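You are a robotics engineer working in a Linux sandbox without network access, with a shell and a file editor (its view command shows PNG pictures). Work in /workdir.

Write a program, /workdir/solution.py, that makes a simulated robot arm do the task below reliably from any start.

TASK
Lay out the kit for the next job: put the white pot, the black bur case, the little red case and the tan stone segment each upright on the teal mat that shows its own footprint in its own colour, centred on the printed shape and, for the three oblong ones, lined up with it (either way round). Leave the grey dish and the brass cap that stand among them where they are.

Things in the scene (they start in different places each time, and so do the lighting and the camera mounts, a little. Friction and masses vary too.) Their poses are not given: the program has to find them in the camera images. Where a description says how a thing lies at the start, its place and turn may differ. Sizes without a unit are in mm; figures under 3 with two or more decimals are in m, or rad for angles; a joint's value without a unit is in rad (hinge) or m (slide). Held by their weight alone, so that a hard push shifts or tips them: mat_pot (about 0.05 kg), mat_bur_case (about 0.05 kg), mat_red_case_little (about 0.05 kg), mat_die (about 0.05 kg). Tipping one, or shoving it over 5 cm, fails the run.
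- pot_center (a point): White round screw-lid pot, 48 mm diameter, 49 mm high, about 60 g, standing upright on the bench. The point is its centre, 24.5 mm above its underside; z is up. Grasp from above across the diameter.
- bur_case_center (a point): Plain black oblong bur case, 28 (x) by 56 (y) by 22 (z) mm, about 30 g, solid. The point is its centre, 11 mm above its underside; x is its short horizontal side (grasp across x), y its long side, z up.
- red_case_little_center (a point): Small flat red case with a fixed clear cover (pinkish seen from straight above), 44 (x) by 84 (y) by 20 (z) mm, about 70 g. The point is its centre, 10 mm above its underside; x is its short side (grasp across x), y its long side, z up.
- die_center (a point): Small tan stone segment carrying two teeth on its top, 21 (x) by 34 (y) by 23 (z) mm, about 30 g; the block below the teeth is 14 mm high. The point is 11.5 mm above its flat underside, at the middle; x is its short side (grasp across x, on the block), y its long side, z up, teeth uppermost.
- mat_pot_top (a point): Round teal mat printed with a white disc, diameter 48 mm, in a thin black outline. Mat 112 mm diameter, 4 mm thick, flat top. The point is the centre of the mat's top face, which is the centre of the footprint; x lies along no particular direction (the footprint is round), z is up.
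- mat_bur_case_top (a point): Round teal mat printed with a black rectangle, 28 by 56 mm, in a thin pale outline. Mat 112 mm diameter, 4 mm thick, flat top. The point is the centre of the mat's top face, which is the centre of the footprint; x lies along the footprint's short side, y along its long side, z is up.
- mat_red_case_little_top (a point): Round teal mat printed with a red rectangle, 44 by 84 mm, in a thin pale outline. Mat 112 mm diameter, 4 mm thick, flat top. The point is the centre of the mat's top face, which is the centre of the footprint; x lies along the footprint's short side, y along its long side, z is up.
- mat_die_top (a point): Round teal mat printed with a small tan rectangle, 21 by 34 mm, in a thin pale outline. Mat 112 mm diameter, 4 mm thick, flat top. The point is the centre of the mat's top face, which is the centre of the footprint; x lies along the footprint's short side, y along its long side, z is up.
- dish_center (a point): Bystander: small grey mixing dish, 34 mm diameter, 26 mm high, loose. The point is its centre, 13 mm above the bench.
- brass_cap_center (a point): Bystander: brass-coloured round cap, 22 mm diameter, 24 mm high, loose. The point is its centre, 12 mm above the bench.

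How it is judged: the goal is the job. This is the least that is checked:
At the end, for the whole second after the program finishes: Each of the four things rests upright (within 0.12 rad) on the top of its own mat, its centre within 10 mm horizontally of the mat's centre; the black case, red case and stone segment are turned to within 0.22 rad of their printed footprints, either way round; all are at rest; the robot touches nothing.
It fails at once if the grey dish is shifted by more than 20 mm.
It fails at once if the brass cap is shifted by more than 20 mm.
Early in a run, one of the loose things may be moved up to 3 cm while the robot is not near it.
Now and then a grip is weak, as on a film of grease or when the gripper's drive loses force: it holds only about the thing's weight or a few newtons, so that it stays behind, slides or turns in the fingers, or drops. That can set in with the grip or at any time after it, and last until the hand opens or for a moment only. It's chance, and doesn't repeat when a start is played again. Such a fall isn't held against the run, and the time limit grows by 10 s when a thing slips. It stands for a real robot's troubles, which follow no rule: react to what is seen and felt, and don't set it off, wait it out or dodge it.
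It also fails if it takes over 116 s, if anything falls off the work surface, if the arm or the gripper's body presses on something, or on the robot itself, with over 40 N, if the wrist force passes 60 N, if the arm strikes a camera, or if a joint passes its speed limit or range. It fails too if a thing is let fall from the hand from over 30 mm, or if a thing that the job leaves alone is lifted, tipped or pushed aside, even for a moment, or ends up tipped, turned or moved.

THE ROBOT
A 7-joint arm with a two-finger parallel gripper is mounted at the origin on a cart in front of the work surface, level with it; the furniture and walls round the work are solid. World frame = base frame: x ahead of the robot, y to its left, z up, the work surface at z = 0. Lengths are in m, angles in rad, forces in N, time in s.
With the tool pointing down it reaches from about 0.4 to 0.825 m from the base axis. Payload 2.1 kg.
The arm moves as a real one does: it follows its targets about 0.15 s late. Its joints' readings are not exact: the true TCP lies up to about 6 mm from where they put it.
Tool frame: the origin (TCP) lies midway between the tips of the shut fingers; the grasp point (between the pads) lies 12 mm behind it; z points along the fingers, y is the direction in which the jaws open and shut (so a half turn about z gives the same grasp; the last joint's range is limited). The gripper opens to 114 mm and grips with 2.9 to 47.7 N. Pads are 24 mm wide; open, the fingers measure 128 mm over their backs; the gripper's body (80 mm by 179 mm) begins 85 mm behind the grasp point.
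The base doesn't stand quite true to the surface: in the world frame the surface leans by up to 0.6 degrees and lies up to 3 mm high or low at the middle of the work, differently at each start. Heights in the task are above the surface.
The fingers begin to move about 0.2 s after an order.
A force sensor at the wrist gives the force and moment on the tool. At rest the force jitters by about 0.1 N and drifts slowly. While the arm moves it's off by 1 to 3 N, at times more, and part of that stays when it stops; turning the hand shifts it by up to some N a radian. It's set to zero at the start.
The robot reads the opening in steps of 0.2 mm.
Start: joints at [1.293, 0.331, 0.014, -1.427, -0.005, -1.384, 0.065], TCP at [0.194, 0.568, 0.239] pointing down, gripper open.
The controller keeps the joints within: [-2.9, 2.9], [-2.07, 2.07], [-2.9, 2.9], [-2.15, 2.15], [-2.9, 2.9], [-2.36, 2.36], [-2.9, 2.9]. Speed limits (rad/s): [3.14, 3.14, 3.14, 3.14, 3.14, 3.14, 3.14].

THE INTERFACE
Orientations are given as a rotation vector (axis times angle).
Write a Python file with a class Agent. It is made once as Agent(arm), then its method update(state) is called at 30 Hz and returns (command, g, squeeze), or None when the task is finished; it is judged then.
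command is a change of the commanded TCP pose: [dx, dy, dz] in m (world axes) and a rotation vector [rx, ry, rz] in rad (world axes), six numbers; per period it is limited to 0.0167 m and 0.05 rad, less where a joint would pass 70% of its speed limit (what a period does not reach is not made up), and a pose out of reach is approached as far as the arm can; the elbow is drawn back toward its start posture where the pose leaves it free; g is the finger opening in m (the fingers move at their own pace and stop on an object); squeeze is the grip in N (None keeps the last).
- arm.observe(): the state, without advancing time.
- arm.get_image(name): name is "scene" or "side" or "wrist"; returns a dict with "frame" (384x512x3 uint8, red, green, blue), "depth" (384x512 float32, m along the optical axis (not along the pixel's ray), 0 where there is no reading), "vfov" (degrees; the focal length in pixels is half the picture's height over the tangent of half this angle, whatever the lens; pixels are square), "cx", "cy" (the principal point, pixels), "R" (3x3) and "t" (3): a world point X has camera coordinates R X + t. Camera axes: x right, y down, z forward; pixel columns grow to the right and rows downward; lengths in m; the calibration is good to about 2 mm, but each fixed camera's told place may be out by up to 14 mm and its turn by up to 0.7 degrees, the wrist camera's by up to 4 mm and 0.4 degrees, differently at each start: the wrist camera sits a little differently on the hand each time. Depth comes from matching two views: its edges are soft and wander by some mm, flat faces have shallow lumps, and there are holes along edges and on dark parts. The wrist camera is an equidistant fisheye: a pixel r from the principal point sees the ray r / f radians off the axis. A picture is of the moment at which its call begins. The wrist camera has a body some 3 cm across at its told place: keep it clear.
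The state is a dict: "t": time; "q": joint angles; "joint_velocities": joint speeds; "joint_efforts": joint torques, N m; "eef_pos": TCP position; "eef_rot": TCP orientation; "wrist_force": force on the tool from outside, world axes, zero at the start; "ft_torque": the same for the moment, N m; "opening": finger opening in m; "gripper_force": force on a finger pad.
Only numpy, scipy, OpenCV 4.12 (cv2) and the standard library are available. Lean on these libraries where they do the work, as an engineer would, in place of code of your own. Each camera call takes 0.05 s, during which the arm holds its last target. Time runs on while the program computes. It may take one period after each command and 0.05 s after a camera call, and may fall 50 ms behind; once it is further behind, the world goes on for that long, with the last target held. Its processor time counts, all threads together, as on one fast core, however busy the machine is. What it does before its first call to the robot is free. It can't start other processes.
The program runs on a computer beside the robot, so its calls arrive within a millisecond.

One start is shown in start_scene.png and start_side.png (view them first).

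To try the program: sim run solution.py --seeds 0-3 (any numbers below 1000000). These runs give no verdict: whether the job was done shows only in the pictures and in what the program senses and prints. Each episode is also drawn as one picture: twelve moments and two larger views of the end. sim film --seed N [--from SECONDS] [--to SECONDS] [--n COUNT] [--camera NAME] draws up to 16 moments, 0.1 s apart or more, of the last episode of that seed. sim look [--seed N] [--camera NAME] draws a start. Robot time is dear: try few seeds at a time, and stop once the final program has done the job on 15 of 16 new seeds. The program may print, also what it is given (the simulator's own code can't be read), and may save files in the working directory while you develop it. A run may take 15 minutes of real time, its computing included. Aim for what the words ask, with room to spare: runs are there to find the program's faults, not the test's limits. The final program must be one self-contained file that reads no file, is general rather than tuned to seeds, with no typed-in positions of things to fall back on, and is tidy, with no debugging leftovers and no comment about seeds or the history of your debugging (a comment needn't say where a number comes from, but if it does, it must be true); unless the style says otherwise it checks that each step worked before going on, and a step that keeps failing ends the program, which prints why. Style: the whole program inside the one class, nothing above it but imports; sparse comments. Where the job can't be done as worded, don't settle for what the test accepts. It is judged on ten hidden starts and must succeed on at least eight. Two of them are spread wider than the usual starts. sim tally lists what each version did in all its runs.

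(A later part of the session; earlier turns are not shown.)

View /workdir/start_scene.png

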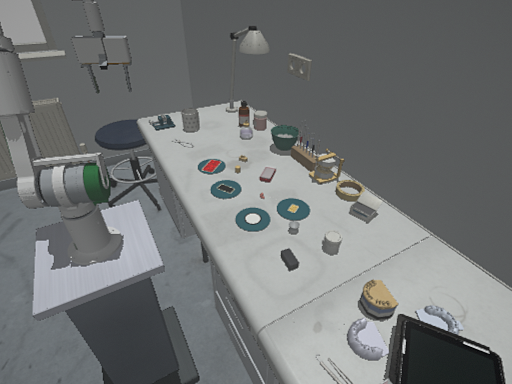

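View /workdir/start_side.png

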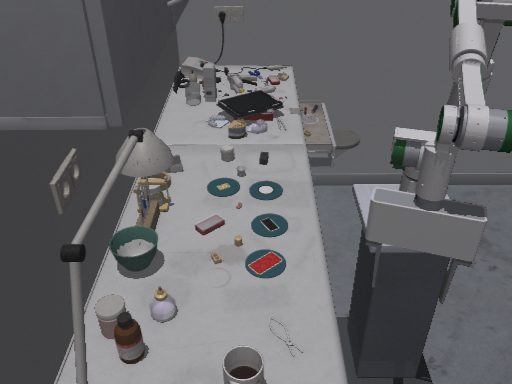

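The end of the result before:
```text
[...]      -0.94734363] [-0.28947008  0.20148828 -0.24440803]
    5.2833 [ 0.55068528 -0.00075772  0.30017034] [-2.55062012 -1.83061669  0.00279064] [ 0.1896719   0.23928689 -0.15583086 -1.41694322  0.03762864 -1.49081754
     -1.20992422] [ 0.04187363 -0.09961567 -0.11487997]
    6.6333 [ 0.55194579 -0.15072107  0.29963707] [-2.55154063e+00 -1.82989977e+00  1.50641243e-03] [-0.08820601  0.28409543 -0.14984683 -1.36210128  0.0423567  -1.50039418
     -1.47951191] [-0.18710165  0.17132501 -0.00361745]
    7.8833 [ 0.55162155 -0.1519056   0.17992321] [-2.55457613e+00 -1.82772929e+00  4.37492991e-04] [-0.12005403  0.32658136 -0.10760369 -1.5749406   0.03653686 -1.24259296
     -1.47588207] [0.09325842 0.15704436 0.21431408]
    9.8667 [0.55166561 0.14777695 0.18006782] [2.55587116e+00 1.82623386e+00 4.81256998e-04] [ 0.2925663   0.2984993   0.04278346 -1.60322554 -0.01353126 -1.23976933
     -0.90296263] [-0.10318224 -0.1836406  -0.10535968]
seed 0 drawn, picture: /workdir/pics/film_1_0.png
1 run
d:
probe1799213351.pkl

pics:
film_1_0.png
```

```bash
cd /workdir; cat > v.py <<'E'
import pickle,glob,cv2,numpy as np
from scipy.spatial.transform import Rotation as Ro
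rec,log=pickle.load(open(sorted(glob.glob('d/probe*'))[-1],'rb'))
ims=[im['frame'][...,::-1] for n,s,im in rec]
cv2.imwrite('d/a.png',np.vstack([np.hstack(ims[i:i+3]) for i in (0,3,6)]))
ds=[cv2.applyColorMap(np.clip(im['depth']/(0.7 if n=='wrist' else 2)*255,0,255).astype('u1'),cv2.COLORMAP_TURBO) for n,s,im in rec]
cv2.imwrite('d/b.png',np.vstack([np.hstack(ds[i:i+3]) for i in (0,3,6)]))
for n,s,im in rec:
    if n=='wrist':
        R=Ro.from_rotvec(s['eef_rot']).as_matrix(); c=-im['R'].T@im['t']
        print(R.T@(c-s['eef_pos']), (R.T@im['R'].T).round(3).tolist())
print(R)
E
python3 v.py
```

View /workdir/d/a.png

View /workdir/d/b.png

View /workdir/pics/film_1_0.png

```text
[ 0.08357398 -0.00373866 -0.17956825] [[0.001, -0.961, -0.276], [1.0, 0.001, 0.002], [-0.001, -0.276, 0.961]]
[ 0.08357471 -0.00375309 -0.17957302] [[0.001, -0.961, -0.276], [1.0, 0.001, 0.002], [-0.001, -0.276, 0.961]]
[ 0.08357212 -0.0037484  -0.17957477] [[0.001, -0.961, -0.276], [1.0, 0.001, 0.002], [-0.001, -0.276, 0.961]]
[ 0.08357211 -0.0037491  -0.17957222] [[0.001, -0.961, -0.276], [1.0, 0.001, 0.002], [-0.001, -0.276, 0.961]]
[ 0.08356742 -0.00375325 -0.17957443] [[0.001, -0.961, -0.276], [1.0, 0.001, 0.002], [-0.001, -0.276, 0.961]]
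[ 0.08357369 -0.00375338 -0.1795711 ] [[0.001, -0.961, -0.276], [1.0, 0.001, 0.002], [-0.001, -0.276, 0.961]]
[ 0.08357925 -0.00375563 -0.17957331] [[0.001, -0.961, -0.276], [1.0, 0.001, 0.002], [-0.001, -0.276, 0.961]]
[[ 3.24024555e-01  9.46048571e-01  4.34062879e-04]
 [ 9.46048669e-01 -3.24024551e-01 -8.04359442e-05]
 [ 6.45507196e-05  4.36707830e-04 -9.99999903e-01]]
```

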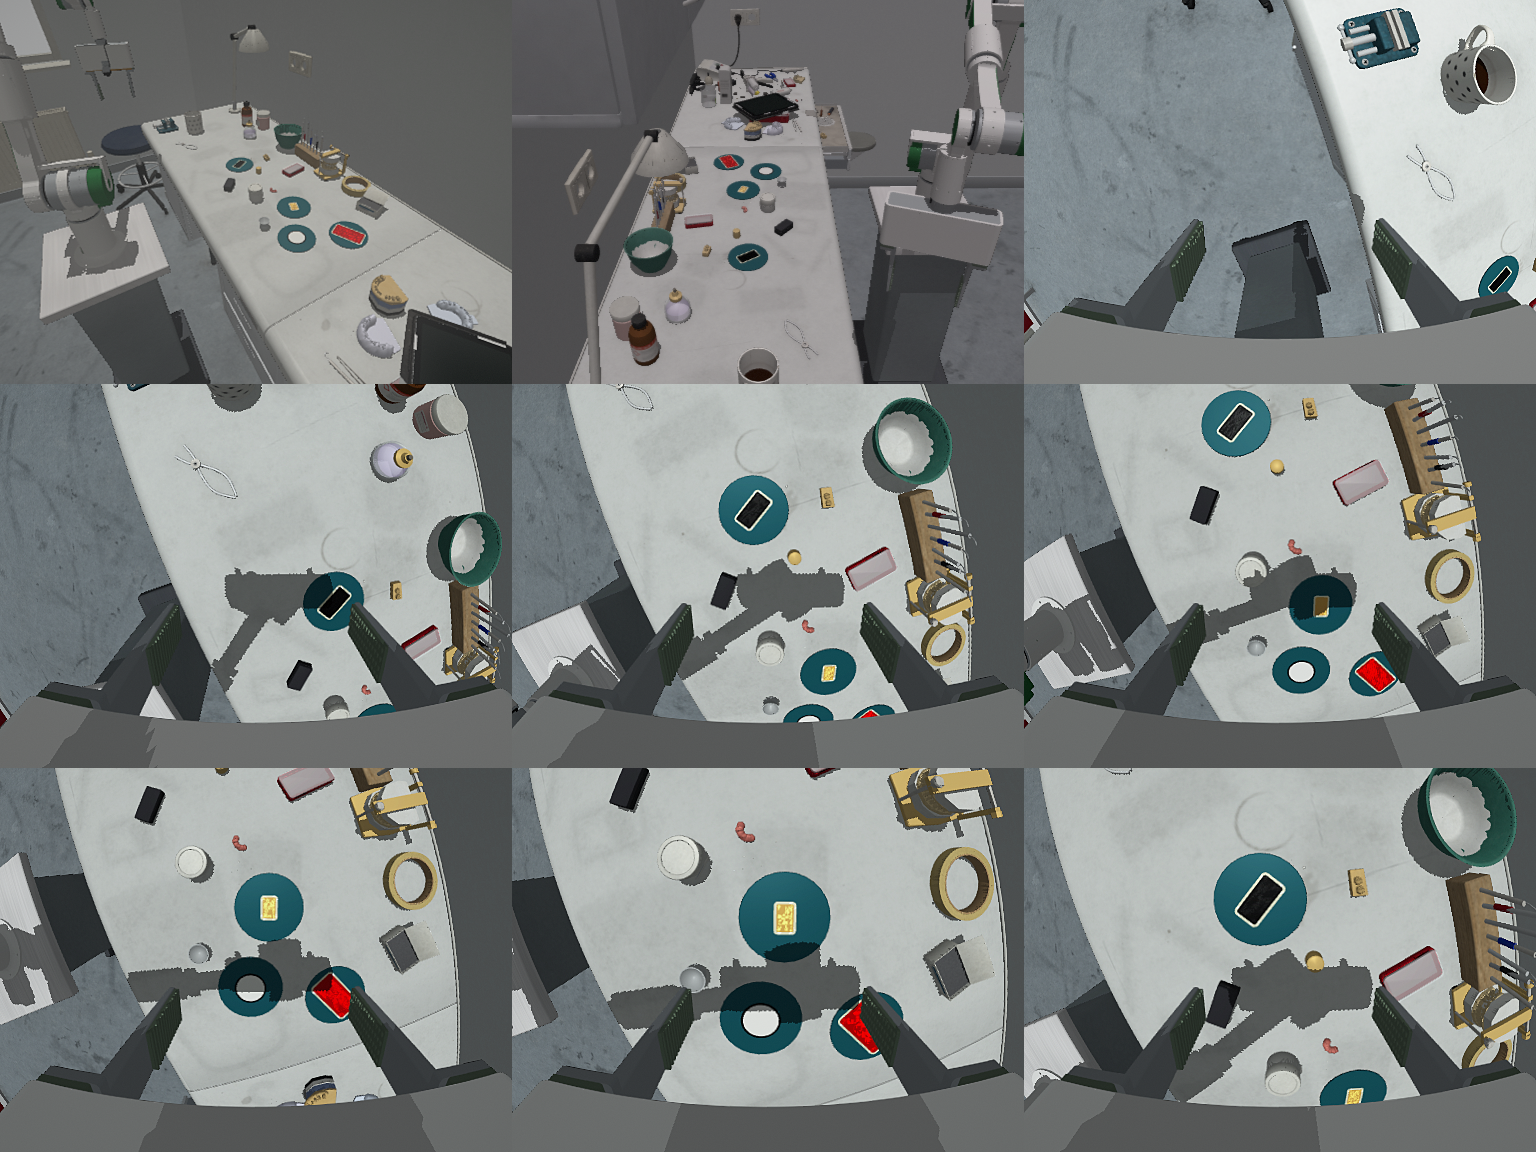

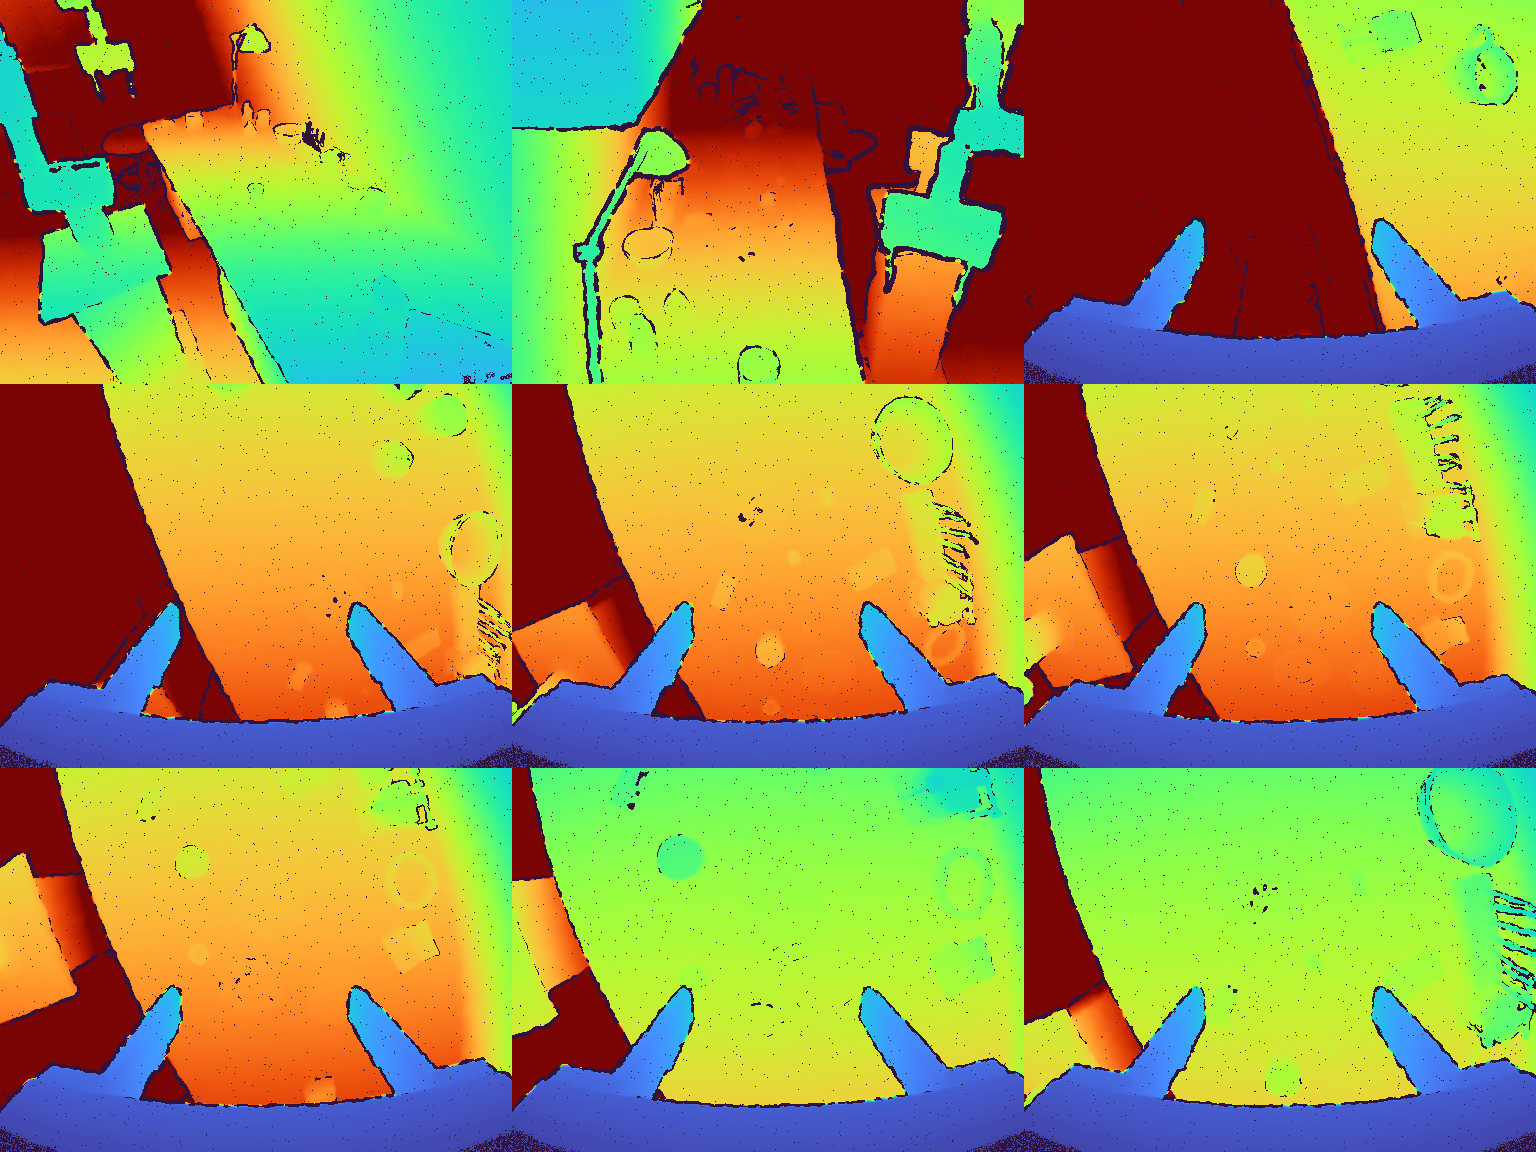

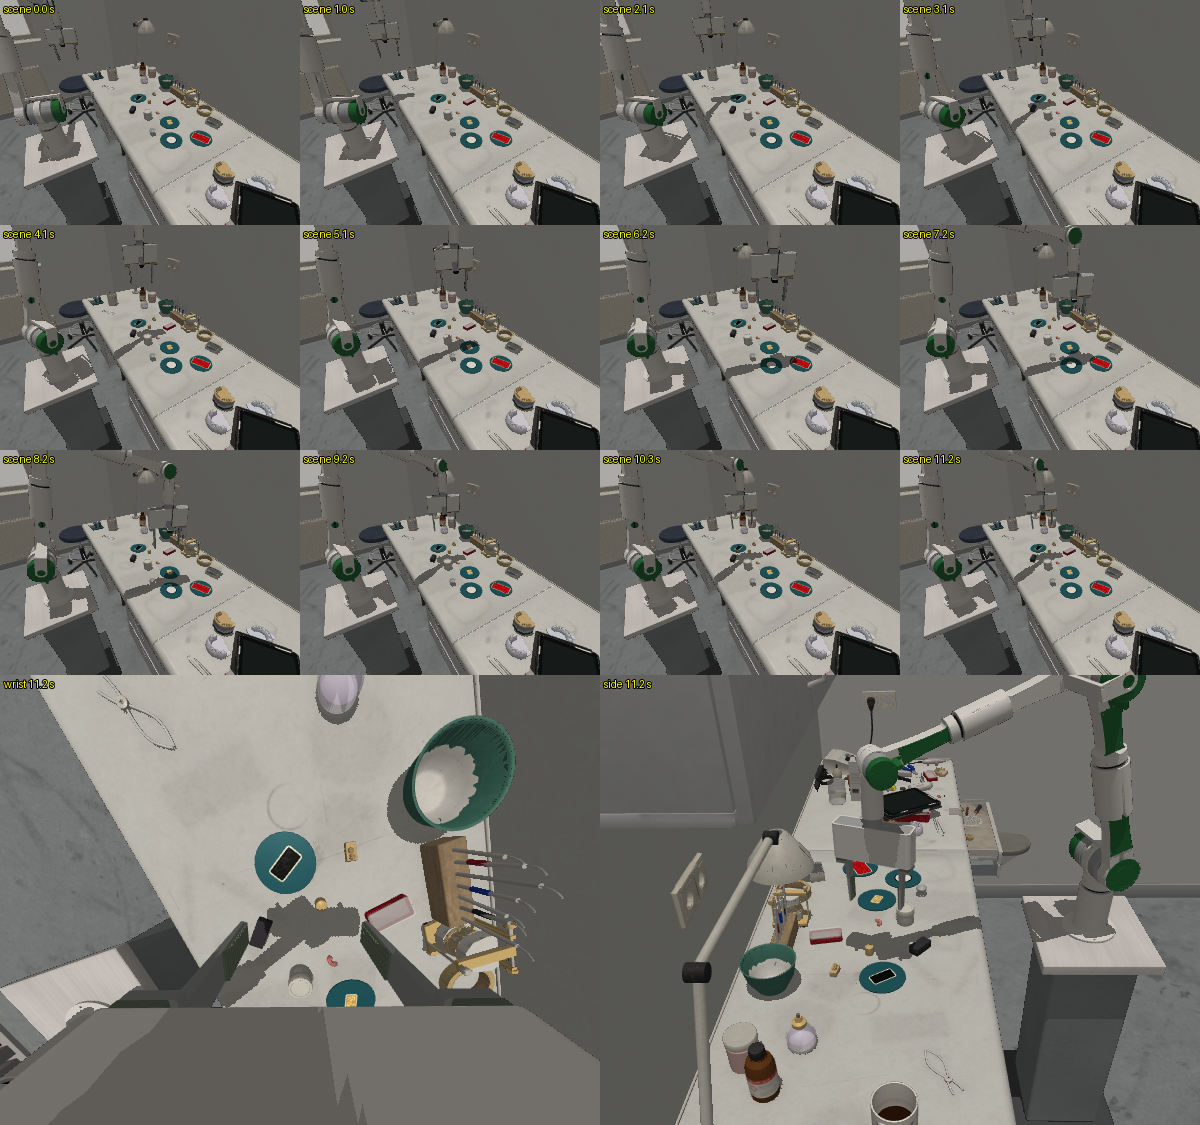

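```bash
cd /workdir; for s in 1 2 3 4 5 6 7 8 9; do sim look --seed $s --camera side; done; ls pics
cat > v2.py <<'E'
import pickle,glob,cv2,numpy as np
rec,log=pickle.load(open(sorted(glob.glob('d/probe*'))[-1],'rb'))
def cloud(n,im):
    f=192/np.tan(np.radians(im['vfov'])/2)
    u,v=np.meshgrid(np.arange(512)-im['cx'],np.arange(384)-im['cy'])
    r=np.hypot(u,v)+1e-9
    k=np.tan(r/f)/r if n=='wrist' else 1/f
    d=im['depth']
    P=np.stack([u*k*d,v*k*d,d],-1)
    return (P-im['t'])@im['R']
out=[]
for i in (0,1,4,5,6,7,8):
    n,s,im=rec[i]; P=cloud(n,im)
    m=(im['depth']>0)&(abs(P[...,2])<0.02)&(P[...,0]>.4)&(P[...,0]<.75)&(abs(P[...,1])<.35)
    Q=P[m]
    for it in range(4):
        A=np.c_[Q[:,0]-.55,Q[:,1],np.ones(len(Q))]; c=np.linalg.lstsq(A,Q[:,2],rcond=None)[0]; e=Q[:,2]-A@c; Q=Q[abs(e)<2.5*e.std()]
    print(n,c,e.std())
    h=P[...,2]-(c[0]*(P[...,0]-.55)+c[1]*P[...,1]+c[2])
    hh=cv2.applyColorMap(np.clip((h+.005)/.04*255,0,255).astype('u1'),cv2.COLORMAP_TURBO); hh[im['depth']==0]=0
    out.append((im['frame'][...,::-1],hh))
cv2.imwrite('d/a.png',cv2.resize(np.vstack([np.hstack(out[k]) for k in (3,6)]),None,fx=1.8,fy=1.8))
cv2.imwrite('d/b.png',cv2.resize(np.vstack([np.hstack(out[k]) for k in (0,1)]),None,fx=1.5,fy=1.5))
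E
python3 v2.py
```

View /workdir/d/a.png

View /workdir/d/b.png

```text
picture: /workdir/pics/look_1.png
picture: /workdir/pics/look_2.png
picture: /workdir/pics/look_3.png
picture: /workdir/pics/look_4.png
picture: /workdir/pics/look_5.png
picture: /workdir/pics/look_6.png
picture: /workdir/pics/look_7.png
picture: /workdir/pics/look_8.png
picture: /workdir/pics/look_9.png
film_1_0.png
look_1.png
look_2.png
look_3.png
look_4.png
look_5.png
look_6.png
look_7.png
look_8.png
look_9.png
scene [-0.00775593  0.01070509  0.01492538] 0.0022956674729220756
side [-0.01483555  0.00744587 -0.0123616 ] 0.0032859816165819768
wrist [-0.00760158  0.001843    0.00859692] 0.0011382167446484218
wrist [-0.00837792  0.00134053  0.00849956] 0.001536841107264579
wrist [-0.00924642  0.00066687  0.00790351] 0.0015571801674504617
wrist [-0.00998153  0.00090554  0.00696549] 0.00148240277694722
wrist [-0.00767287  0.00288743  0.00749685] 0.0008787962074682489
```

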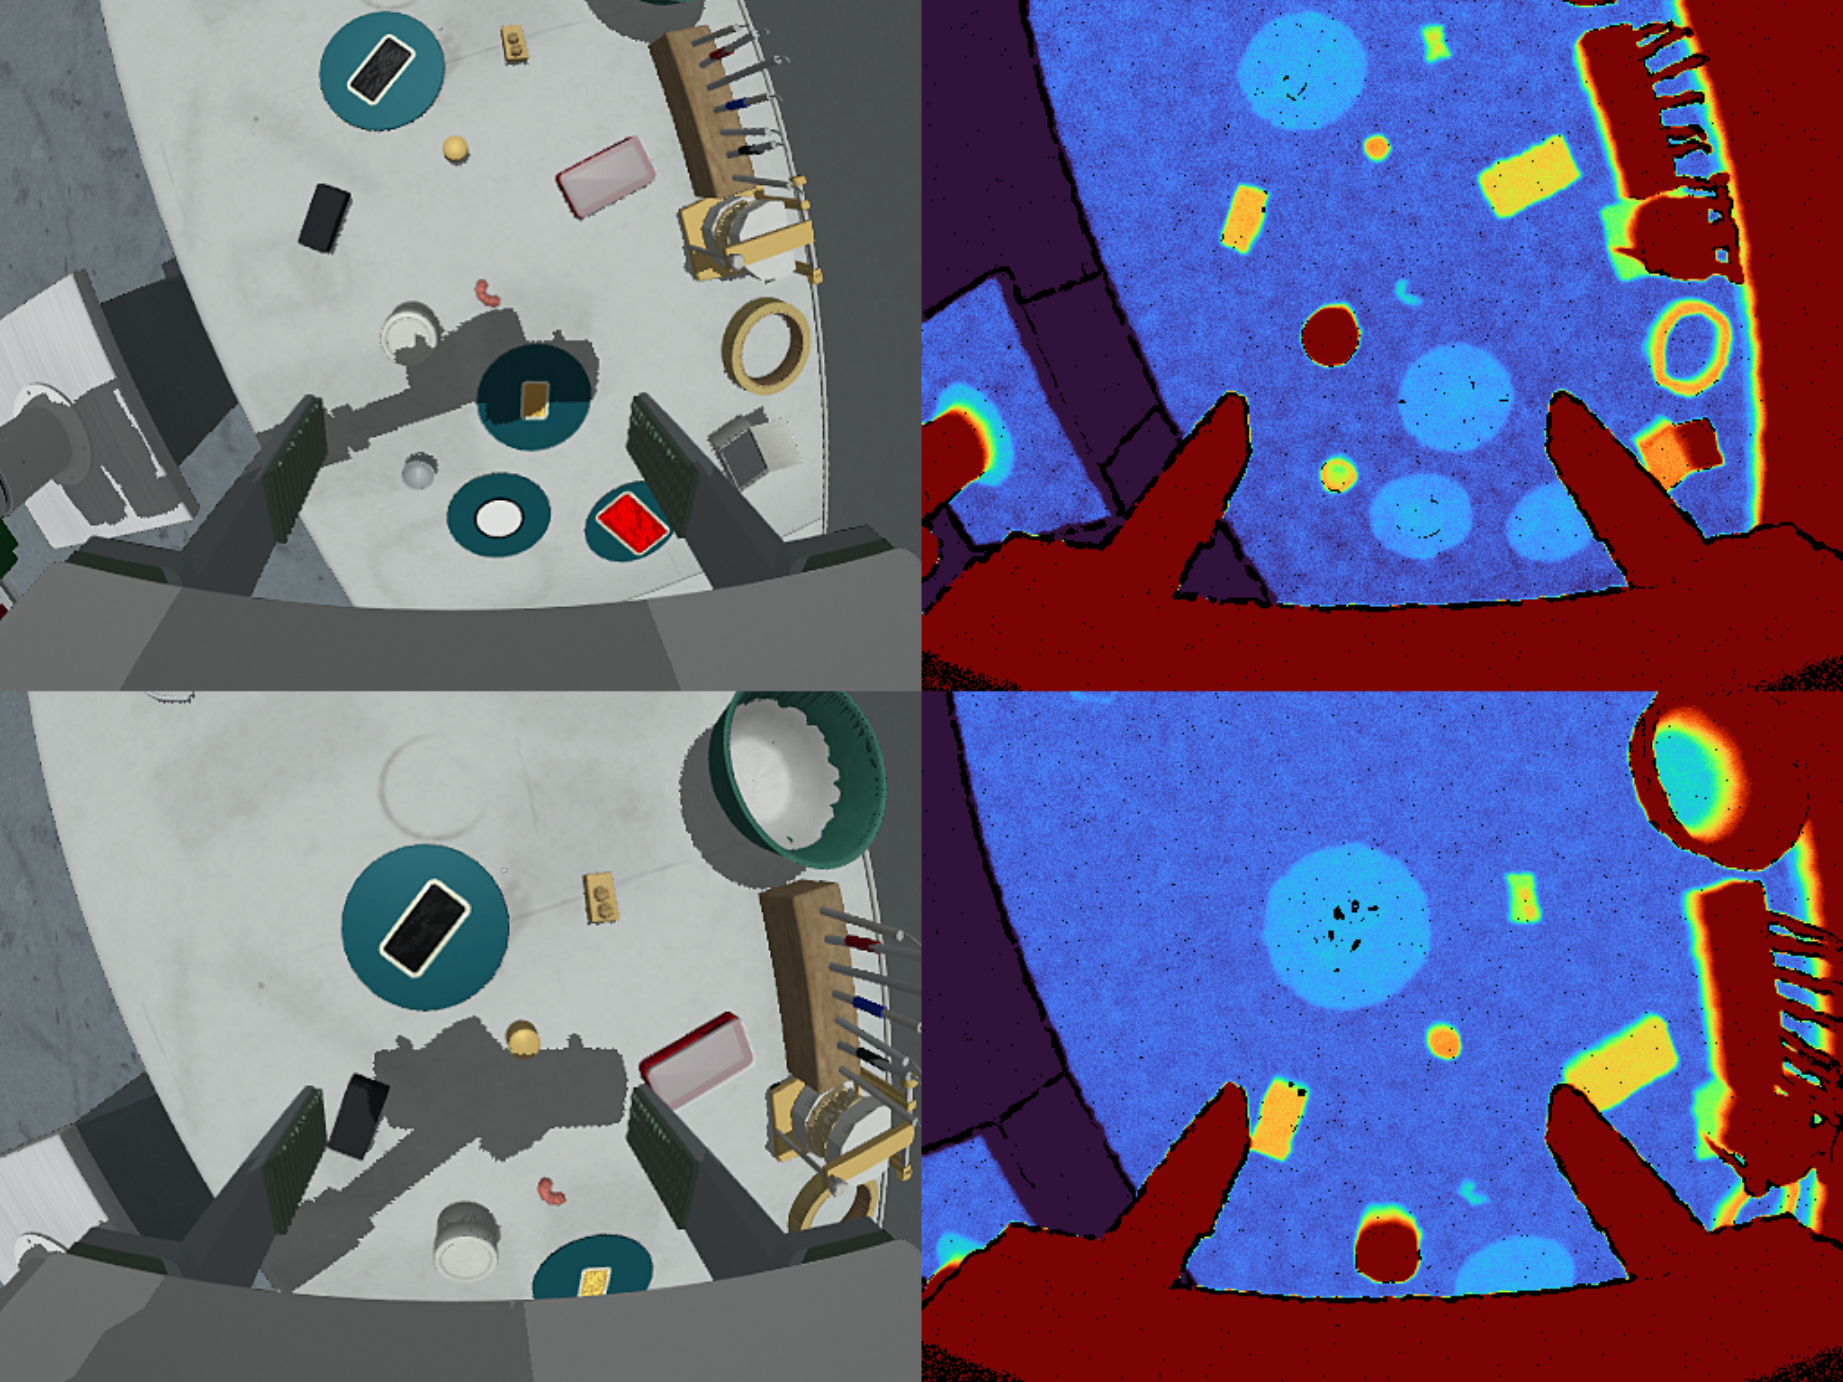

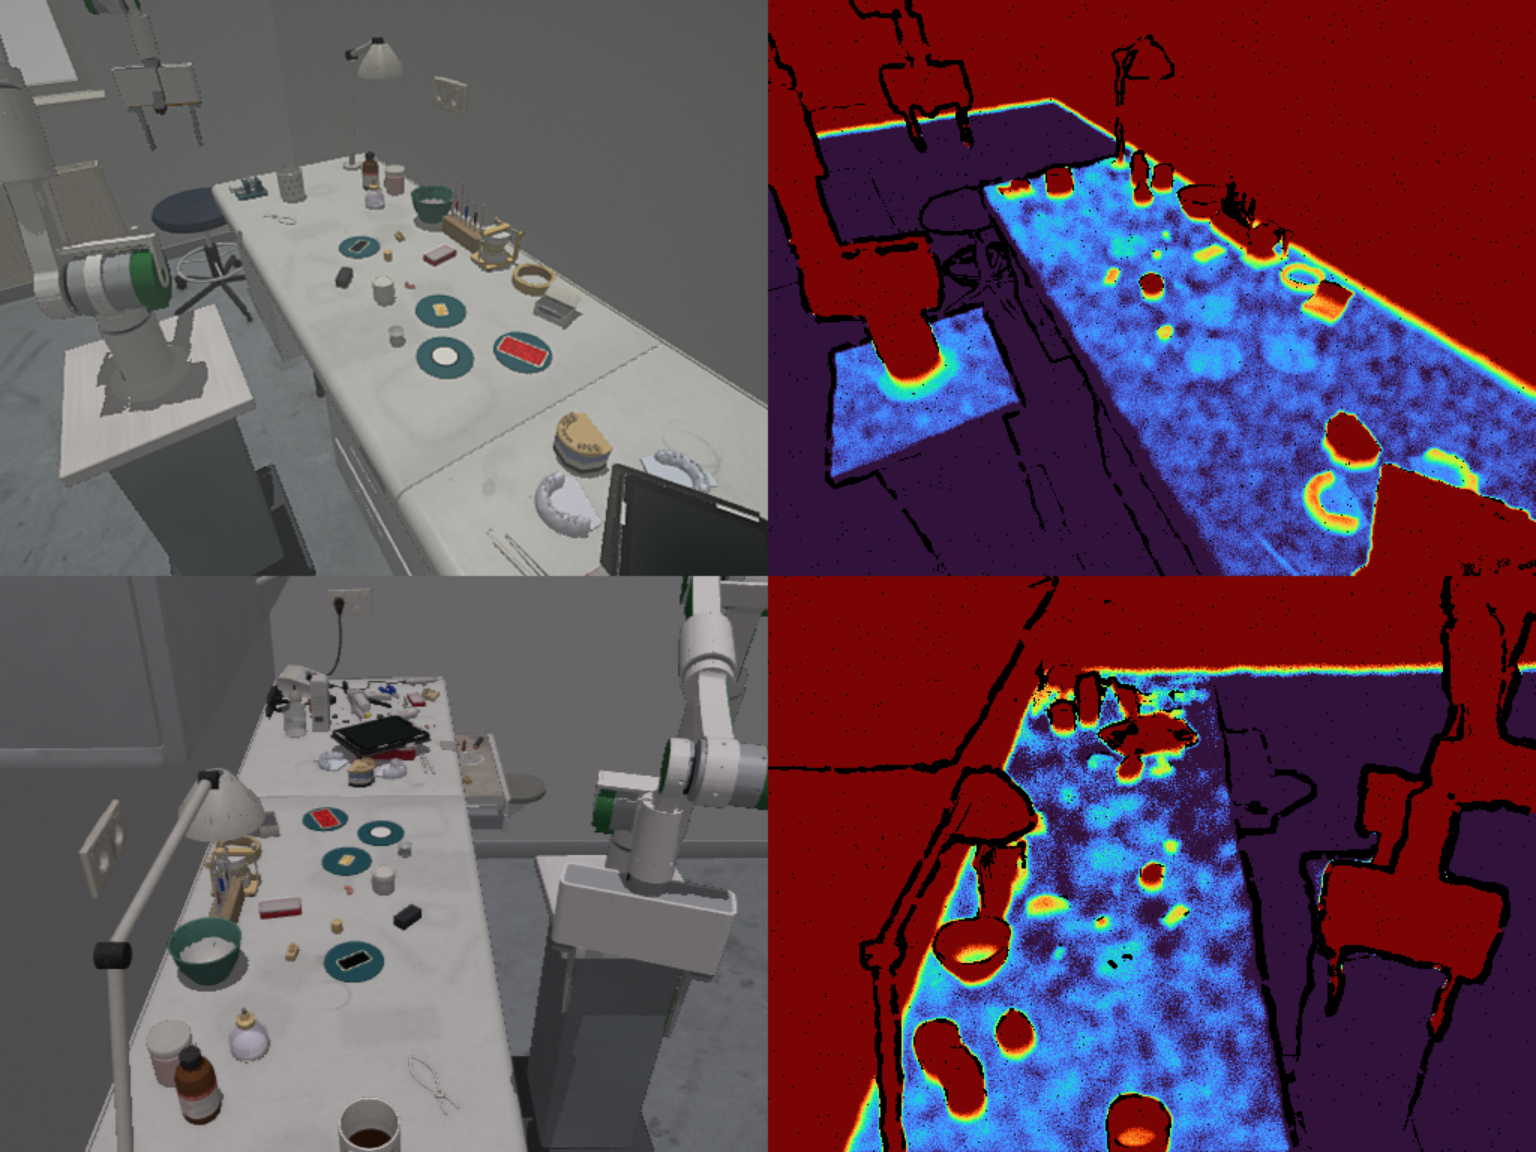

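```bash
cd /workdir; python3 -c "
import cv2,numpy as np
I=[cv2.imread('pics/look_%d.png'%i) for i in range(1,10)]; print(I[0].shape)
I=[cv2.resize(i,(512,384))[110:340,80:380] for i in I]
cv2.imwrite('d/a.png',cv2.resize(np.vstack([np.hstack(I[i:i+3]) for i in (0,3,6)]),None,fx=2,fy=2))"
```

View /workdir/d/a.png

```text
(384, 512, 3)
```

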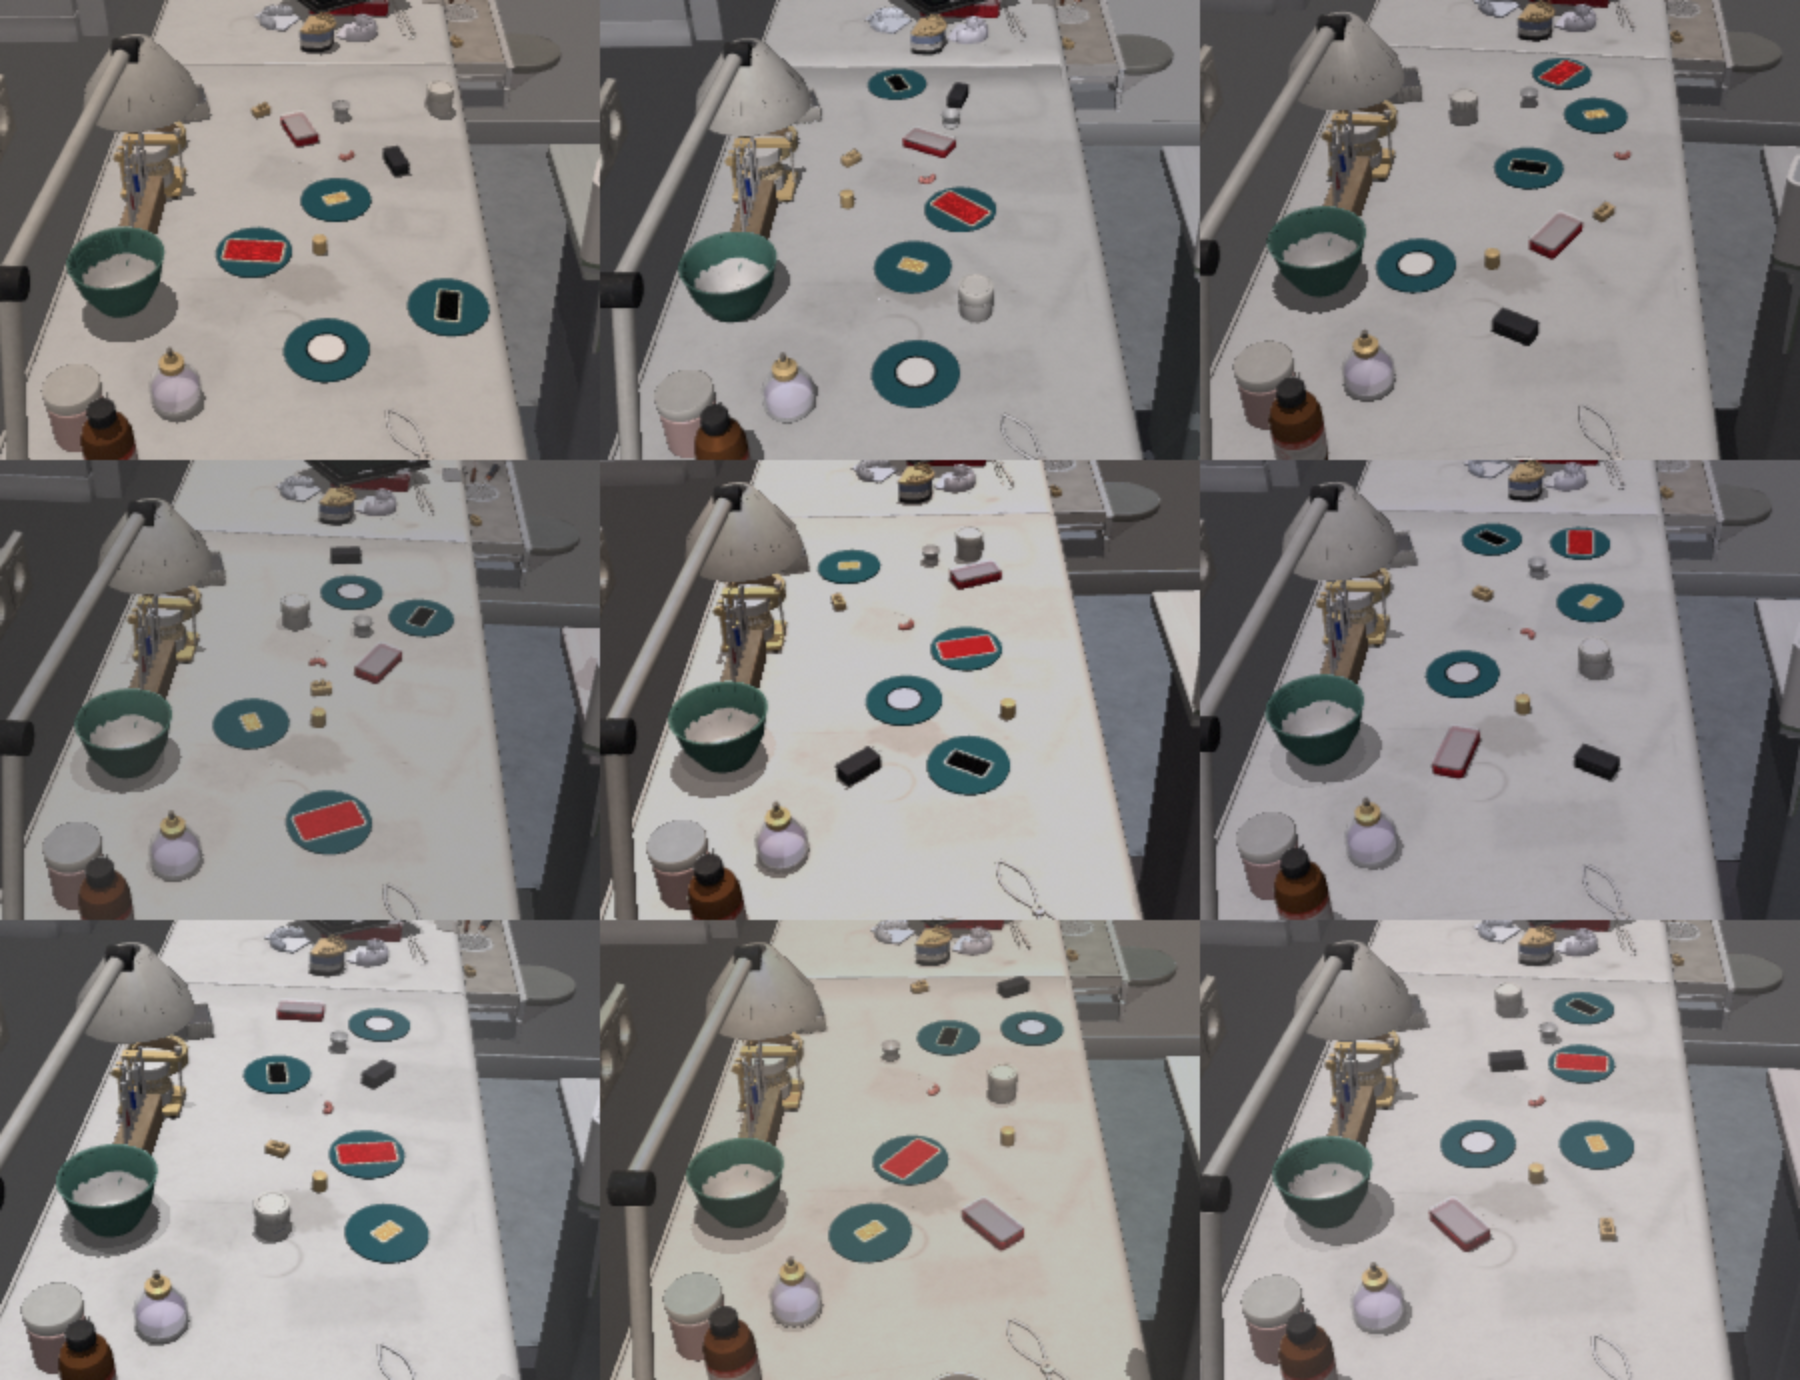

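```bash
cd /workdir; cat > v3.py <<'E'
exec(open('v2.py').read().split('out=[]')[0])
from scipy.spatial.transform import Rotation as Ro
for s in log[95:165:2]: print(round(s['t'],2),(s['eef_pos']*1000).round(1),s['wrist_force'].round(1))
n,s,im=rec[4]; P=cloud(n,im); R=Ro.from_rotvec(s['eef_rot']).as_matrix(); T=(P-s['eef_pos'])@R
m=(im['depth']>0)&(T[...,2]<0.03); Q=T[m]*1000
img=np.zeros((900,1600,3),'u1')
for q,c in zip(Q,im['frame'][m]):
    col=cv2.applyColorMap(np.array([[np.clip((q[0]+30)*4,0,255)]],'u1'),cv2.COLORMAP_TURBO)[0,0].tolist()
    cv2.circle(img,(int(550+q[1]*5),int(700+q[2]*5)),1,col,-1)
    if q[1]>0: cv2.circle(img,(int(1300+q[0]*5),int(700+q[2]*5)),1,(255,255,255),-1)
for z in range(-120,30,20): cv2.line(img,(0,700+z*5),(1600,700+z*5),(60,60,60)); cv2.putText(img,str(z),(0,700+z*5),0,.5,(255,255,255))
for y in (-64,-57,0,57,64): cv2.line(img,(550+y*5,0),(550+y*5,900),(60,60,60))
for y in (-12,0,12): cv2.line(img,(1300+y*5,0),(1300+y*5,900),(60,60,60))
cv2.imwrite('d/a.png',img)
H=np.zeros((350,200))
for n,s,im in rec[:]:
    P=cloud(n,im); m=im['depth']>(0.27 if n=='wrist' else 0)
    P=P[m]; i=((P[:,1]+.6)/.004).astype(int); j=((P[:,0]-.25)/.004).astype(int); k=(i>=0)&(i<350)&(j>=0)&(j<200)
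    np.maximum.at(H,(i[k],j[k]),P[k,2])
I=cv2.resize(cv2.applyColorMap(np.clip(H.T/.5*255,0,255).astype('u1'),cv2.COLORMAP_TURBO),None,fx=4,fy=4,interpolation=0)
for y in np.arange(-.5,.8,.1): cv2.putText(I,'|%.1f'%y,(int((y+.6)*1000),15),0,.5,(255,255,255))
for x in np.arange(.3,1.05,.1): cv2.putText(I,'_%.1f'%x,(0,int((x-.25)*1000)),0,.5,(255,255,255))
cv2.imwrite('d/b.png',I)
for y in np.arange(-.5,.7,.1): print(round(y,1),[round(H[int((y+.6)/.004):int((y+.7)/.004),int((x-.25)/.004):int((x-.2)/.004)].max(),2).item() for x in np.arange(.5,.95,.05)])
E
python3 v3.py
```

View /workdir/d/a.png

View /workdir/d/b.png

```text
3.37 [546.7 156.7 299.6] [ 0.8 -0.6 -0.4]
3.43 [549.7 144.9 300. ] [ 0.2 -1.4  0.7]
3.5 [550.  142.4 300.4] [ 0.6 -1.1 -0.3]
3.57 [549.2 146.4 300.1] [-0.  -2.6  0.3]
3.63 [549.8 152.1 299.8] [-1.3  2.5 -0.9]
3.7 [551.7 151.8 299.7] [0.4 0.1 0.1]
3.77 [551.4 150.6 299.6] [-0.  -0.3 -0.3]
3.83 [551.5 150.1 299.6] [-0.  -0.1  0.3]
3.9 [551.9 149.8 299.4] [-0.  -0.1 -0.4]
4.02 [552.6 149.3 299.7] [-0.3  0.4  0.1]
4.08 [553.3 148.3 300.1] [ 1.   1.2 -0.1]
4.15 [552.7 139.8 300.2] [ 0.2  0.1 -0.4]
4.22 [552.6 126.5 300.3] [ 0.1 -0.5  0.6]
4.28 [552.8 110.8 300.5] [-0.   0.2  0.1]
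4.35 [553.   94.7 300.7] [ 0.2 -0.6 -0.9]
4.42 [553.1  78.8 300.8] [-1.1  0.5  0.1]
4.48 [553.1  62.9 300.8] [-0.1  0.7 -0.7]
4.55 [553.1  47.  300.8] [ 0.8  1.1 -0.9]
4.62 [553.1  31.2 300.8] [ 0.1 -0.2 -0.1]
4.68 [553.1  15.4 300.8] [-0.4 -1.7  0.4]
4.75 [552.6   0.6 300.9] [-0.4 -1.8  0.5]
4.82 [550.1  -8.  301.4] [ 0.1 -2.6  0.2]
4.88 [550.   -5.1 300.8] [-0.2 -2.   0.3]
4.95 [551.7   0.  300.2] [ 0.2 -1.1 -0.2]
5.02 [553.4   2.1 300.1] [ 1.   0.1 -0.3]
5.08 [552.2   0.9 300.1] [-0.1  0.  -0.4]
5.15 [5.511e+02 1.000e-01 3.002e+02] [-0.7 -0.2 -0.4]
5.22 [ 5.506e+02 -4.000e-01  3.002e+02] [-0.  -0.2  0.1]
5.28 [550.7  -0.8 300.2] [ 0.  -0.1 -0.1]
5.4 [551.   -1.3 300.2] [-0.3  0.9 -0.3]
5.47 [551.5  -5.8 300.1] [-0.5  1.3 -0.2]
5.53 [552.1 -17.2 300.2] [0.3 0.4 0.6]
5.6 [552.2 -31.8 300.2] [0.1 0.6 0.5]
5.67 [551.2 -47.5 300. ] [0.8 0.3 0.7]
5.73 [550.2 -63.2 300.1] [ 0.8 -0.4  1. ]
-0.5 [0.11, 0.07, 0.06, 0.16, 0.49, 0.4, 0.13, 0.55, 0.55]
-0.4 [0.14, 0.11, 0.25, 0.23, 0.51, 0.24, 0.21, 0.58, 0.58]
-0.3 [0.02, 0.2, 0.23, 0.53, 0.12, 0.44, 0.19, 0.57, 0.57]
-0.2 [0.11, 0.15, 0.26, 0.56, 0.48, 0.15, 0.2, 0.57, 0.57]
-0.1 [0.22, 0.24, 0.25, 0.6, 0.51, 0.24, 0.23, 0.57, 0.57]
-0.0 [0.25, 0.18, 0.64, 0.55, 0.53, 0.14, 0.25, 0.55, 0.57]
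0.1 [0.22, 0.21, 0.65, 0.61, 0.09, 0.17, 0.31, 0.54, 0.56]
0.2 [0.22, 0.23, 0.68, 0.61, 0.5, 0.37, 0.4, 0.56, 0.56]
0.3 [0.02, 0.02, 0.71, 0.55, 0.48, 0.48, 0.31, 0.47, 0.56]
0.4 [0.03, 0.02, 0.73, 0.61, 0.48, 0.48, 0.51, 0.53, 0.56]
0.5 [0.11, 0.06, 0.75, 0.61, 0.58, 0.46, 0.56, 0.53, 0.55]
0.6 [0.11, 0.09, 0.77, 0.77, 0.77, 0.77, 0.62, 0.46, 0.55]
```

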